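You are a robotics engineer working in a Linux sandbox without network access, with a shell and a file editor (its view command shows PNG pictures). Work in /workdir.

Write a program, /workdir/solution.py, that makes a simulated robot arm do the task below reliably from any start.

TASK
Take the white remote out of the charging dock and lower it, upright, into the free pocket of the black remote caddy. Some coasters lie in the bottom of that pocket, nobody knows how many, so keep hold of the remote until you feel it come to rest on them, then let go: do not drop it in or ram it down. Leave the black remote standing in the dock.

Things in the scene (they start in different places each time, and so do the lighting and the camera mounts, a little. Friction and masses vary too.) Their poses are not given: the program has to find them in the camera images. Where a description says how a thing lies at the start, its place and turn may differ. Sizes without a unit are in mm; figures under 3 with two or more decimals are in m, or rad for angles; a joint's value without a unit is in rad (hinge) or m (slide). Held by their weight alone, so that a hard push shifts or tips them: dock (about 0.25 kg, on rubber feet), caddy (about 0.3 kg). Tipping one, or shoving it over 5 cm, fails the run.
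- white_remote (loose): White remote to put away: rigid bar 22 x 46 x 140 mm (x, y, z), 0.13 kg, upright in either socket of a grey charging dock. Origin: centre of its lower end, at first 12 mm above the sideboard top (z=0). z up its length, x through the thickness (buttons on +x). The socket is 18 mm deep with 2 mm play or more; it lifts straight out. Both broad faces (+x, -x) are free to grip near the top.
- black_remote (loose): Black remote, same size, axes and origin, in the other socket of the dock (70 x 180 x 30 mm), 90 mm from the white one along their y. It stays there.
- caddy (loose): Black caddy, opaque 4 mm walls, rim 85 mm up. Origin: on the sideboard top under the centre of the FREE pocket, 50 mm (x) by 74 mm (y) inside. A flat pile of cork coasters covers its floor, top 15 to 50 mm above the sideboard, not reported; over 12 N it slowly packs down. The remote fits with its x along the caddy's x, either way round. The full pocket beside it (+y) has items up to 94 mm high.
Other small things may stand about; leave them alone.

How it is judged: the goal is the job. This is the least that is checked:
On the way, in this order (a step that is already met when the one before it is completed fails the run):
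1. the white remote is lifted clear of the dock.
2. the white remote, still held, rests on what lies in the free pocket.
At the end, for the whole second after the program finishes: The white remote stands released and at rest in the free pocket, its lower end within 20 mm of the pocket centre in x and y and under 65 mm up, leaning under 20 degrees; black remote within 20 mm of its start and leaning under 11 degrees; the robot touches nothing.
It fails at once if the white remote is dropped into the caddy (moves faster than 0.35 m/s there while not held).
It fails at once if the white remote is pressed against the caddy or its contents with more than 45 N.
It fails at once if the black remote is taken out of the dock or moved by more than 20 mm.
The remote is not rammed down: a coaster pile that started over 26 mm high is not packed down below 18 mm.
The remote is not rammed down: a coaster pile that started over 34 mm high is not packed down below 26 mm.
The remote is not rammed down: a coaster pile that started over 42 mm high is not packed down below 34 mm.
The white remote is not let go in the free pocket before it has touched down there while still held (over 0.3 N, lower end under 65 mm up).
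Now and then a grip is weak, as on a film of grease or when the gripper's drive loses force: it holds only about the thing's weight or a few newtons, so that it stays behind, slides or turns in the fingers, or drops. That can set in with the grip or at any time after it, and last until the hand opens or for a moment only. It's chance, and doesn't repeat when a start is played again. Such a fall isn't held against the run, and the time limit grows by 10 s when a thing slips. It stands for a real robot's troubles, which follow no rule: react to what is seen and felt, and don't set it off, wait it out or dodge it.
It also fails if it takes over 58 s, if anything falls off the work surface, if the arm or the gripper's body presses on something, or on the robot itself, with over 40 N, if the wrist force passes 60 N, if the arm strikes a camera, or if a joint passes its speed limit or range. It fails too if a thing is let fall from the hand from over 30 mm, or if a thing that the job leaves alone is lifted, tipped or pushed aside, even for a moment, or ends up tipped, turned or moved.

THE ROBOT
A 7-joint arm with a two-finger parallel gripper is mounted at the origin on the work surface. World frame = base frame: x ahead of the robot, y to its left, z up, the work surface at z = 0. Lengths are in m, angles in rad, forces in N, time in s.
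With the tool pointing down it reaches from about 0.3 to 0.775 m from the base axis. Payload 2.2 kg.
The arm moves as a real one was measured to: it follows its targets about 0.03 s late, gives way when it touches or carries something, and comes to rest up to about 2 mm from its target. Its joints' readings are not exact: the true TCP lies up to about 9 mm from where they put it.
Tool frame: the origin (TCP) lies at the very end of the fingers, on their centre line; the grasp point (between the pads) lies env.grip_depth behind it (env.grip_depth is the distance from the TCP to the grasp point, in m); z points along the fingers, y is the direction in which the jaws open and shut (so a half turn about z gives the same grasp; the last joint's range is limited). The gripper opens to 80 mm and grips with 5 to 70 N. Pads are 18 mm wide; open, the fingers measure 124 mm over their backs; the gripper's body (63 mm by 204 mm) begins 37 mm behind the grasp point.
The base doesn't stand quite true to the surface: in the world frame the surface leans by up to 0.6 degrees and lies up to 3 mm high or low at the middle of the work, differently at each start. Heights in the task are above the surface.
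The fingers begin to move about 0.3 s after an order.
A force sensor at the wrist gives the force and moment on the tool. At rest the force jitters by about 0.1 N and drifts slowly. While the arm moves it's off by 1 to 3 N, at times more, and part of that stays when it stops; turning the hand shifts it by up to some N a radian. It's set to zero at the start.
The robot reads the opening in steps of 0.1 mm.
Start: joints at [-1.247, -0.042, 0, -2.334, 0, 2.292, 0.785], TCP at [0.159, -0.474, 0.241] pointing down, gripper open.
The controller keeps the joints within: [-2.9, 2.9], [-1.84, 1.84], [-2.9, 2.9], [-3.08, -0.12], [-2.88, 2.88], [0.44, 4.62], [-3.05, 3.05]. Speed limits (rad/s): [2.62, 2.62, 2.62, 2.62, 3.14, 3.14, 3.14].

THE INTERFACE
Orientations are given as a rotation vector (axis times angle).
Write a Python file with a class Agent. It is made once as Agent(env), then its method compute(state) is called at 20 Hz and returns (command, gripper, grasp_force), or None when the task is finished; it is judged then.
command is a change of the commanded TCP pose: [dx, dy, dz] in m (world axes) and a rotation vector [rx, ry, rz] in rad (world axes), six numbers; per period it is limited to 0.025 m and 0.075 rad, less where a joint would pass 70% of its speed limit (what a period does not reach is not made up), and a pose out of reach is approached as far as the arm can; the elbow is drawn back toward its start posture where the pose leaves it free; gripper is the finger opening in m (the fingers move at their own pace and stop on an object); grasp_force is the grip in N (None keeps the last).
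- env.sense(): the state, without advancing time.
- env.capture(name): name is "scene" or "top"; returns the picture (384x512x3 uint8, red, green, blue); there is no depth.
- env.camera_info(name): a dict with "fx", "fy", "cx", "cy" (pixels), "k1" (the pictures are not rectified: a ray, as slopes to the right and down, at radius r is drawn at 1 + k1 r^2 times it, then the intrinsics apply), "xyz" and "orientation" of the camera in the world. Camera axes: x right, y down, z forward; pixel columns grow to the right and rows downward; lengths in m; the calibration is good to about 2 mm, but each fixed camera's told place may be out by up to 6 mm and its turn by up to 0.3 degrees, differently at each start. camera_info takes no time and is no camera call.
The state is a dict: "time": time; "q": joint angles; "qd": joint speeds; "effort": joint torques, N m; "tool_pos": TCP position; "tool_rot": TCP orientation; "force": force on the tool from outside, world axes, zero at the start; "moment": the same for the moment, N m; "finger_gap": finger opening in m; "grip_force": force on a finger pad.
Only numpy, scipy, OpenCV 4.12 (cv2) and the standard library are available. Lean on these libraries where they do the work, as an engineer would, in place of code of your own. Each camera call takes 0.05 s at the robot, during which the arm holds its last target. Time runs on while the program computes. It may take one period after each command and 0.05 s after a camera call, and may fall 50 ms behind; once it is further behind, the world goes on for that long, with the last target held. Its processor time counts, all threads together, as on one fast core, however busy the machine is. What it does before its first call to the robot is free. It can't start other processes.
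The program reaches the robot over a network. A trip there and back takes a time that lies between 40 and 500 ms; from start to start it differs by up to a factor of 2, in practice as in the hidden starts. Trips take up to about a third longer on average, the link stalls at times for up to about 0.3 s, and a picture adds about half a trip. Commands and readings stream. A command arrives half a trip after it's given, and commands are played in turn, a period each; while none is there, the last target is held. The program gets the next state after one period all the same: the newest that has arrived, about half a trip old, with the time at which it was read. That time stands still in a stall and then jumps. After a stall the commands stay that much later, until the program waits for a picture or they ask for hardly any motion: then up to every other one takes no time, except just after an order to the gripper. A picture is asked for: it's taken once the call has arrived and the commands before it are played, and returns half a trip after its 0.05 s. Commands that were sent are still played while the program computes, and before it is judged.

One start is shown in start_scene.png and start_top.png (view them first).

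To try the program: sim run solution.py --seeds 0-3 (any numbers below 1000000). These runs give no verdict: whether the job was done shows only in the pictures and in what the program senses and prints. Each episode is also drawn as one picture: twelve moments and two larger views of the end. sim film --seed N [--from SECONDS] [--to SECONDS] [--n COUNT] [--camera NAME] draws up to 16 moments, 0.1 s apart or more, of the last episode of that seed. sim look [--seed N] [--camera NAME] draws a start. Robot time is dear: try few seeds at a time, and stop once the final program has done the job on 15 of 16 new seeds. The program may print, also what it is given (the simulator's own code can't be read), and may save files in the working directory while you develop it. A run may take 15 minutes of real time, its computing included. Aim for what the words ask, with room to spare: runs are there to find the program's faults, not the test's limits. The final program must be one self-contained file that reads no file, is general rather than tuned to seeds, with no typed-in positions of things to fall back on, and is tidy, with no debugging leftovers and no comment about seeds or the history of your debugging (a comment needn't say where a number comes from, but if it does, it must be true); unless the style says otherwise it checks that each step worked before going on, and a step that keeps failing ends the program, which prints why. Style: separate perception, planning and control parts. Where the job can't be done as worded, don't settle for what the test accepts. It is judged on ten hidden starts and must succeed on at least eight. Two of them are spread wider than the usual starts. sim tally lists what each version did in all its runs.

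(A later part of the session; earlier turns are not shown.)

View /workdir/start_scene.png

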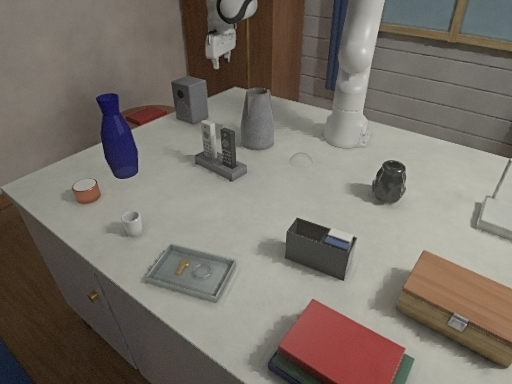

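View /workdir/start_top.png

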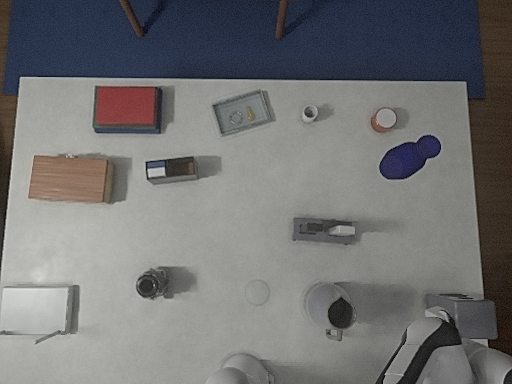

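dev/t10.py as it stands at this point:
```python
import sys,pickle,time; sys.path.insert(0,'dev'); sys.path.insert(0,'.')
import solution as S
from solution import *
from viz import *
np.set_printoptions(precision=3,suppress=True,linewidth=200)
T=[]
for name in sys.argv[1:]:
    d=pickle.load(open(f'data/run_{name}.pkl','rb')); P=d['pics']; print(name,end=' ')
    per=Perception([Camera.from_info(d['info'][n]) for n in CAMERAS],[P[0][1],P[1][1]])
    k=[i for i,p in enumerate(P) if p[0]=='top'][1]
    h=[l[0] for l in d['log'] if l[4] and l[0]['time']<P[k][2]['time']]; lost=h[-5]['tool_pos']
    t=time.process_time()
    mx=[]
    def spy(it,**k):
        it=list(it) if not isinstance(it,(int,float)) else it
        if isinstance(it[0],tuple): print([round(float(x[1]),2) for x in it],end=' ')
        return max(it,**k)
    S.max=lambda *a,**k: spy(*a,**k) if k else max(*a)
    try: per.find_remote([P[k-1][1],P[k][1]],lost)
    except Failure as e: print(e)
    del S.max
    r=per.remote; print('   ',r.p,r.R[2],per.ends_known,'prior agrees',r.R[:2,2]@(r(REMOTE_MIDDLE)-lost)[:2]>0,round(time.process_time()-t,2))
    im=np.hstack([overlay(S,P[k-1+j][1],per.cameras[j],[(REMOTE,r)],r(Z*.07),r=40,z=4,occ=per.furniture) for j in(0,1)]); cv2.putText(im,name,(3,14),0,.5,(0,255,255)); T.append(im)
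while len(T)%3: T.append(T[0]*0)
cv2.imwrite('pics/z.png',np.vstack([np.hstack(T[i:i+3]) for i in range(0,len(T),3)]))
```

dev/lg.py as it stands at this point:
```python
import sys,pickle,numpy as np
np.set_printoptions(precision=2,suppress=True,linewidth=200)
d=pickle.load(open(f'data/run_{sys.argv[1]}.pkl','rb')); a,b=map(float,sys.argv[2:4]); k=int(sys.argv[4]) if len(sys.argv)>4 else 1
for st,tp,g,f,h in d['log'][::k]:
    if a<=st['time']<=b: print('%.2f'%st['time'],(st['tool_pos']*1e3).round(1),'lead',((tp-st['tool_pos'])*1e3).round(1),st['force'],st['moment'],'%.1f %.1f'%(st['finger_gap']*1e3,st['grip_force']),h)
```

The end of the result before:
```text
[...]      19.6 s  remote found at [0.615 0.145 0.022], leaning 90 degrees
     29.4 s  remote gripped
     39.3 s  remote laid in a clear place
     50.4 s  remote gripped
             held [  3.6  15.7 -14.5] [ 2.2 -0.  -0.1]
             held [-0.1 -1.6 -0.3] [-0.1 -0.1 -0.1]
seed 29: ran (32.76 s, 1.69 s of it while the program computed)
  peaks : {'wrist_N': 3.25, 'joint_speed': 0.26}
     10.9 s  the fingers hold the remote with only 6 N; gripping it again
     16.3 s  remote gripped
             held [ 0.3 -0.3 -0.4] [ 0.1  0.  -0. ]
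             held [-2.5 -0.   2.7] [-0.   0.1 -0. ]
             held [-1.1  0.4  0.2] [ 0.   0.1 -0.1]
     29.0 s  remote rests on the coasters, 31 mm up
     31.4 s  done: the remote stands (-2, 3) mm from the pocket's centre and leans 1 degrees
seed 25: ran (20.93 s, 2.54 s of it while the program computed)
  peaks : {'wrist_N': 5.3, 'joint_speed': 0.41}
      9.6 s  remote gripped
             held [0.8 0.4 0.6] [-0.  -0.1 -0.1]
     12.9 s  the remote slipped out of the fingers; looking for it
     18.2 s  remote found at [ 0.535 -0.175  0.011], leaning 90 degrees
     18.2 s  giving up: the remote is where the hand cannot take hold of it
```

```bash
cd /workdir; python3 dev/t10.py d_22 d_25; python3 dev/lg.py d_22 18 40 6; sim film --seed 23 --from 26 --to 58 --n 16
```

View /workdir/pics/z.png

```text
d_22 [0.2, 0.2, 0.21, 0.21, 0.21, 0.25, 0.2, 0.18, 0.24, 0.25, 0.28, 0.42]     [0.594 0.101 0.011] [-1.    -0.001  0.   ] False prior agrees True 1.55
d_25 [0.19, 0.23, 0.17, 0.25, 0.24, 0.28, 0.25, 0.24, 0.27, 0.28, 0.36, 0.49]     [ 0.535 -0.175  0.011] [-1.     0.004 -0.003] False prior agrees True 1.41
20.07 [ 159.5 -473.1  330.7] lead [11.3  1.5 -0.7] [-1.11 -0.23 -0.25] [-0.03  0.1  -0.04] 66.0 0.0 False
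20.36 [ 202.6 -464.   329.9] lead [44.8 11.7  0.1] [-0.9  -0.77 -0.08] [-0.06  0.16 -0.03] 72.2 0.0 False
20.66 [ 306.7 -427.7  329. ] lead [42.9 23.1  1. ] [ 2.23 -1.17  0.98] [-0.04 -0.03 -0.03] 80.0 0.0 False
20.97 [ 370.  -391.3  329.6] lead [71.9 57.9  0.4] [-5.67 -5.56  0.04] [-0.45  0.59 -0.06] 80.0 0.0 False
21.27 [ 468.7 -305.4  328.1] lead [50.3 64.6  1.9] [ 1.72 -1.22 -1.14] [-0.1   0.02 -0.09] 80.0 0.0 False
21.57 [ 539.4 -205.9  328.9] lead [36.4 75.7  1.1] [ 2.69 -1.35 -0.27] [-0.03 -0.04 -0.09] 80.0 0.0 False
21.87 [588.  -91.7 329.2] lead [20.  85.4  0.8] [ 2.44 -2.75  0.61] [-0.07 -0.04 -0.13] 80.0 0.0 False
22.17 [611.5  34.8 329.1] lead [ 1.6 83.1  0.9] [3.09 0.38 0.53] [-0.08 -0.06 -0.14] 80.0 0.0 False
22.47 [609.2 146.9 329.2] lead [-1.5 22.8  0.8] [2.64 2.94 0.34] [ 0.16 -0.01 -0.09] 80.0 0.0 False
22.76 [606.8 170.5 329.4] lead [ 0.8 -0.8  0.6] [2.69 1.33 0.16] [ 0.04  0.01 -0.11] 80.0 0.0 False
23.07 [607.7 169.3 328.8] lead [ -0.    0.4 -22.7] [3.24 1.55 0.32] [ 0.04 -0.04 -0.12] 80.0 0.0 False
23.36 [606.4 168.8 288.3] lead [  1.3   0.9 -65.7] [3.79 1.09 1.57] [-0.    0.01 -0.11] 80.0 0.0 False
23.66 [606.5 168.7 199.2] lead [  1.2   1.  -62.5] [1.96 0.72 0.8 ] [-0.02  0.01 -0.1 ] 80.0 0.0 False
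23.97 [606.1 168.6 110.2] lead [  1.6   1.1 -45.1] [3.29 0.92 1.06] [ 0.   -0.   -0.11] 80.0 0.0 False
24.26 [606.3 168.6  54.6] lead [1.4 1.1 3.4] [ 2.91  1.12 -1.64] [ 0.01 -0.01 -0.11] 80.0 0.0 False
24.56 [607.7 168.9  58.1] lead [-0.   0.8 -0.1] [2.8  1.42 0.1 ] [ 0.01  0.01 -0.11] 80.0 0.0 False
24.86 [607.4 168.8  57.5] lead [  0.3   0.9 -10.4] [2.91 1.31 0.58] [ 0.01 -0.01 -0.11] 80.0 0.0 False
25.17 [606.3 168.5  43.1] lead [ 1.4  1.2 -8.8] [ 2.79  1.19 -0.07] [ 0.01 -0.   -0.1 ] 80.0 0.0 False
25.46 [606.2 168.5  30.9] lead [ 1.6  1.2 -8.7] [2.8  1.71 0.09] [ 0.02 -0.01 -0.12] 80.0 0.0 False
25.76 [606.2 168.5  19.2] lead [ 1.5  1.2 -9.4] [3.3  1.06 0.18] [ 0.01 -0.   -0.12] 80.0 0.0 False
26.07 [606.3 168.5   6.7] lead [ 1.4  1.2 -3.8] [ 2.73  0.96 -0.06] [ 0.02 -0.01 -0.11] 80.0 0.0 False
26.36 [607.6 168.9   2.7] lead [0.1 0.8 0.3] [3.24 1.28 0.38] [ 0.02 -0.03 -0.11] 80.0 0.0 False
26.67 [607.6 168.9   2.6] lead [0.1 0.8 0.3] [2.89 1.21 0.13] [ 0.01 -0.   -0.11] 80.0 0.0 False
26.96 [607.6 168.9   2.6] lead [0.2 0.8 0.4] [2.8 1.1 0.2] [ 0.02 -0.   -0.11] 80.0 0.0 False
27.27 [607.5 168.9   2.5] lead [0.2 0.8 0.5] [2.83 1.25 0.29] [ 0.01 -0.01 -0.1 ] 72.3 0.0 False
27.56 [607.6 168.8   2.5] lead [0.2 0.9 0.5] [2.78 0.85 0.61] [-0.03  0.02 -0.11] 46.0 5.0 False
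27.87 [607.5 168.8   2.5] lead [0.2 0.9 0.5] [2.91 1.02 0.57] [-0.02 -0.01 -0.11] 46.0 5.0 True
28.16 [607.5 168.8   2.4] lead [0.2 0.9 0.5] [3.11 1.04 0.35] [ 0.   -0.04 -0.11] 45.8 40.0 True
28.47 [607.5 168.8   2.5] lead [ 0.2  0.9 10.2] [ 2.83  0.93 -1.06] [ 0.    0.   -0.11] 45.8 40.0 True
28.77 [608.9 169.2  18.2] lead [-1.1  0.5 15.9] [ 3.05  0.66 -1.31] [ 0.   -0.02 -0.1 ] 45.8 40.0 True
29.07 [608.3 169.1  36.9] lead [-0.6  0.6 11.7] [ 2.86  0.98 -0.43] [ 0.01 -0.01 -0.11] 45.8 40.0 True
29.37 [609.6 169.2  58.3] lead [-1.8  0.5 57.6] [ 2.83  0.76 -2.78] [ 0.01 -0.03 -0.11] 45.8 40.0 True
29.66 [609.2 169.1 139.7] lead [-1.4  0.6 55.8] [ 3.55  1.43 -2.16] [ 0.01 -0.05 -0.12] 45.8 40.0 True
29.97 [607.4 168.7 209.7] lead [ 2.1  0.8 13. ] [2.61 1.75 0.37] [ 0.01  0.   -0.11] 45.8 40.0 True
30.27 [614.9 168.  225.2] lead [33.4 -3.2 12.3] [ 2.4   0.78 -1.48] [ 0.02  0.19 -0.09] 45.8 40.0 True
30.56 [659.  163.3 242.1] lead [23.2  0.7 13.9] [ 3.39  0.69 -0.59] [-0.05  0.46 -0.1 ] 45.8 40.0 True
30.87 [688.8 163.7 261.7] lead [ 7.8  4.5 12.8] [ 3.04  0.34 -0.  ] [-0.14  0.86 -0.13] 45.8 40.0 True
31.17 [697.3 171.1 279.4] lead [-7.5  3.2 13.5] [3.38 0.21 0.33] [-0.24  1.22 -0.09] 45.8 40.0 True
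31.47 [686.7 173.9 297.9] lead [-24.7   3.9  13.6] [ 3.49 -0.88  1.31] [-0.43  1.45 -0.17] 45.8 40.0 True
31.77 [653.4 177.6 316.5] lead [-32.9  -3.   11.7] [3.22 0.06 1.01] [-0.6   1.61 -0.14] 45.8 40.0 True
32.07 [614.8 172.2 327.3] lead [0.3 1.5 2.7] [ 1.79 -0.79  0.06] [-0.73  1.68 -0.08] 45.8 40.0 True
33.44 [614.9 173.  328.7] lead [ 4.5 -4.   0.2] [ 2.97 -0.14  1.04] [-0.71  1.62 -0.09] 45.8 40.0 True
33.73 [637.1 145.3 320.4] lead [ 19.5 -28.7  -3.1] [2.72 1.12 1.57] [-0.58  1.57  0.09] 45.8 40.0 True
34.03 [674.2  75.4 307.5] lead [ 11.  -31.3  -3.9] [2.97 0.08 0.13] [-0.31  1.66 -0.07] 45.8 40.0 True
34.33 [692.   -0.2 293.8] lead [  2.3 -32.4  -4. ] [ 2.61 -0.46 -1.21] [-0.05  1.55 -0.06] 45.8 40.0 True
34.64 [689.1 -80.  279.2] lead [ -5.5 -27.3  -3.2] [ 2.72  0.28 -1.13] [ 0.19  1.34 -0.07] 45.8 40.0 True
34.93 [ 669.1 -146.1  266.1] lead [-14.1 -28.   -3.9] [ 1.07 -0.33 -1.43] [ 0.34  1.05 -0.02] 45.8 40.0 True
35.24 [ 630.7 -209.1  251.9] lead [-18.3 -19.3  -3.5] [ 1.14 -0.71 -1.34] [ 0.33  0.72 -0.01] 45.8 40.0 True
35.53 [ 583.4 -253.   238.4] lead [-23.6 -14.7  -3.8] [ 0.32  1.53 -1.23] [0.25 0.39 0.01] 45.8 40.0 True
35.83 [ 529.1 -283.   225.2] lead [-17.1  -5.3  -2. ] [-0.87  1.17 -2.22] [ 0.1   0.16 -0.01] 45.8 40.0 True
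36.13 [ 506.6 -290.7  220.7] lead [0.4 0.9 1.3] [-0.31  1.06 -0.89] [ 0.01 -0.01  0.01] 45.8 40.0 True
36.44 [ 506.9 -290.2  219.7] lead [  0.2   0.5 -15.2] [-0.38  0.82  0.31] [-0.01  0.    0.  ] 45.8 40.0 True
36.74 [ 505.9 -289.6  168.1] lead [  1.2  -0.2 -31.9] [-0.47  1.22 -0.62] [ 0.02 -0.   -0.01] 45.8 40.0 True
37.04 [ 505.6 -289.6   94. ] lead [  1.5  -0.2 -31.3] [-0.72  0.98  0.73] [ 0.   -0.02  0.  ] 45.8 40.0 True
37.33 [ 505.2 -289.4   25.9] lead [  1.9  -0.4 -10.4] [-0.36  1.51 -2.08] [ 0.02 -0.01 -0.  ] 45.8 40.0 True
37.63 [ 507.2 -290.2   12.8] lead [-0.1  0.4  0.9] [-0.12  0.96 -0.34] [-0.01 -0.03  0.  ] 45.8 40.0 True
37.93 [ 507.1 -290.2   12.7] lead [ 0.   0.4 -0.5] [-0.67  1.61 -0.55] [ 0.01 -0.01 -0.  ] 45.8 40.0 True
38.23 [ 506.3 -289.7    8.9] lead [ 0.8 -0.1 -2.9] [-0.81  1.26 -0.42] [ 0.    0.   -0.01] 45.8 40.0 True
38.51 [ 506.4 -289.6    3.3] lead [ 0.7 -0.2 -2.6] [-6.07  6.   26.88] [ 1.24  1.6  -0.04] 45.8 40.0 True
38.84 [ 507.1 -290.1    3.4] lead [-0.   0.3 -1.8] [-2.35  2.4   7.7 ] [ 0.29  0.55 -0.03] 45.8 40.0 True
39.12 [ 507.2 -290.2    3.6] lead [-0.1  0.4  0.7] [-0.86  1.26 -0.55] [-0.   -0.   -0.02] 45.8 40.0 True
picture: /workdir/pics/part_0_23.png
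```

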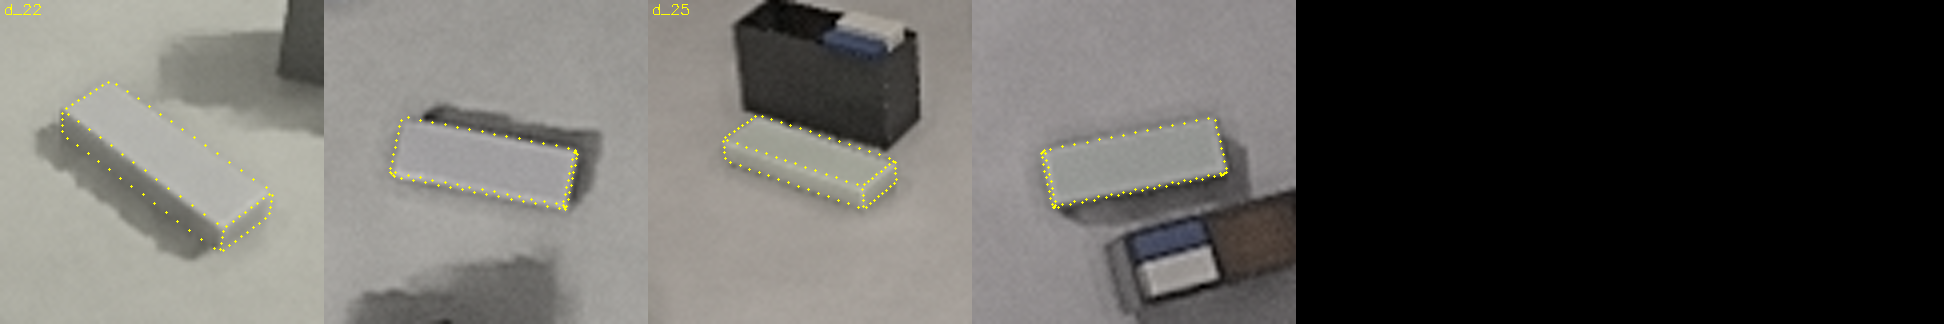

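View /workdir/pics/part_0_23.png

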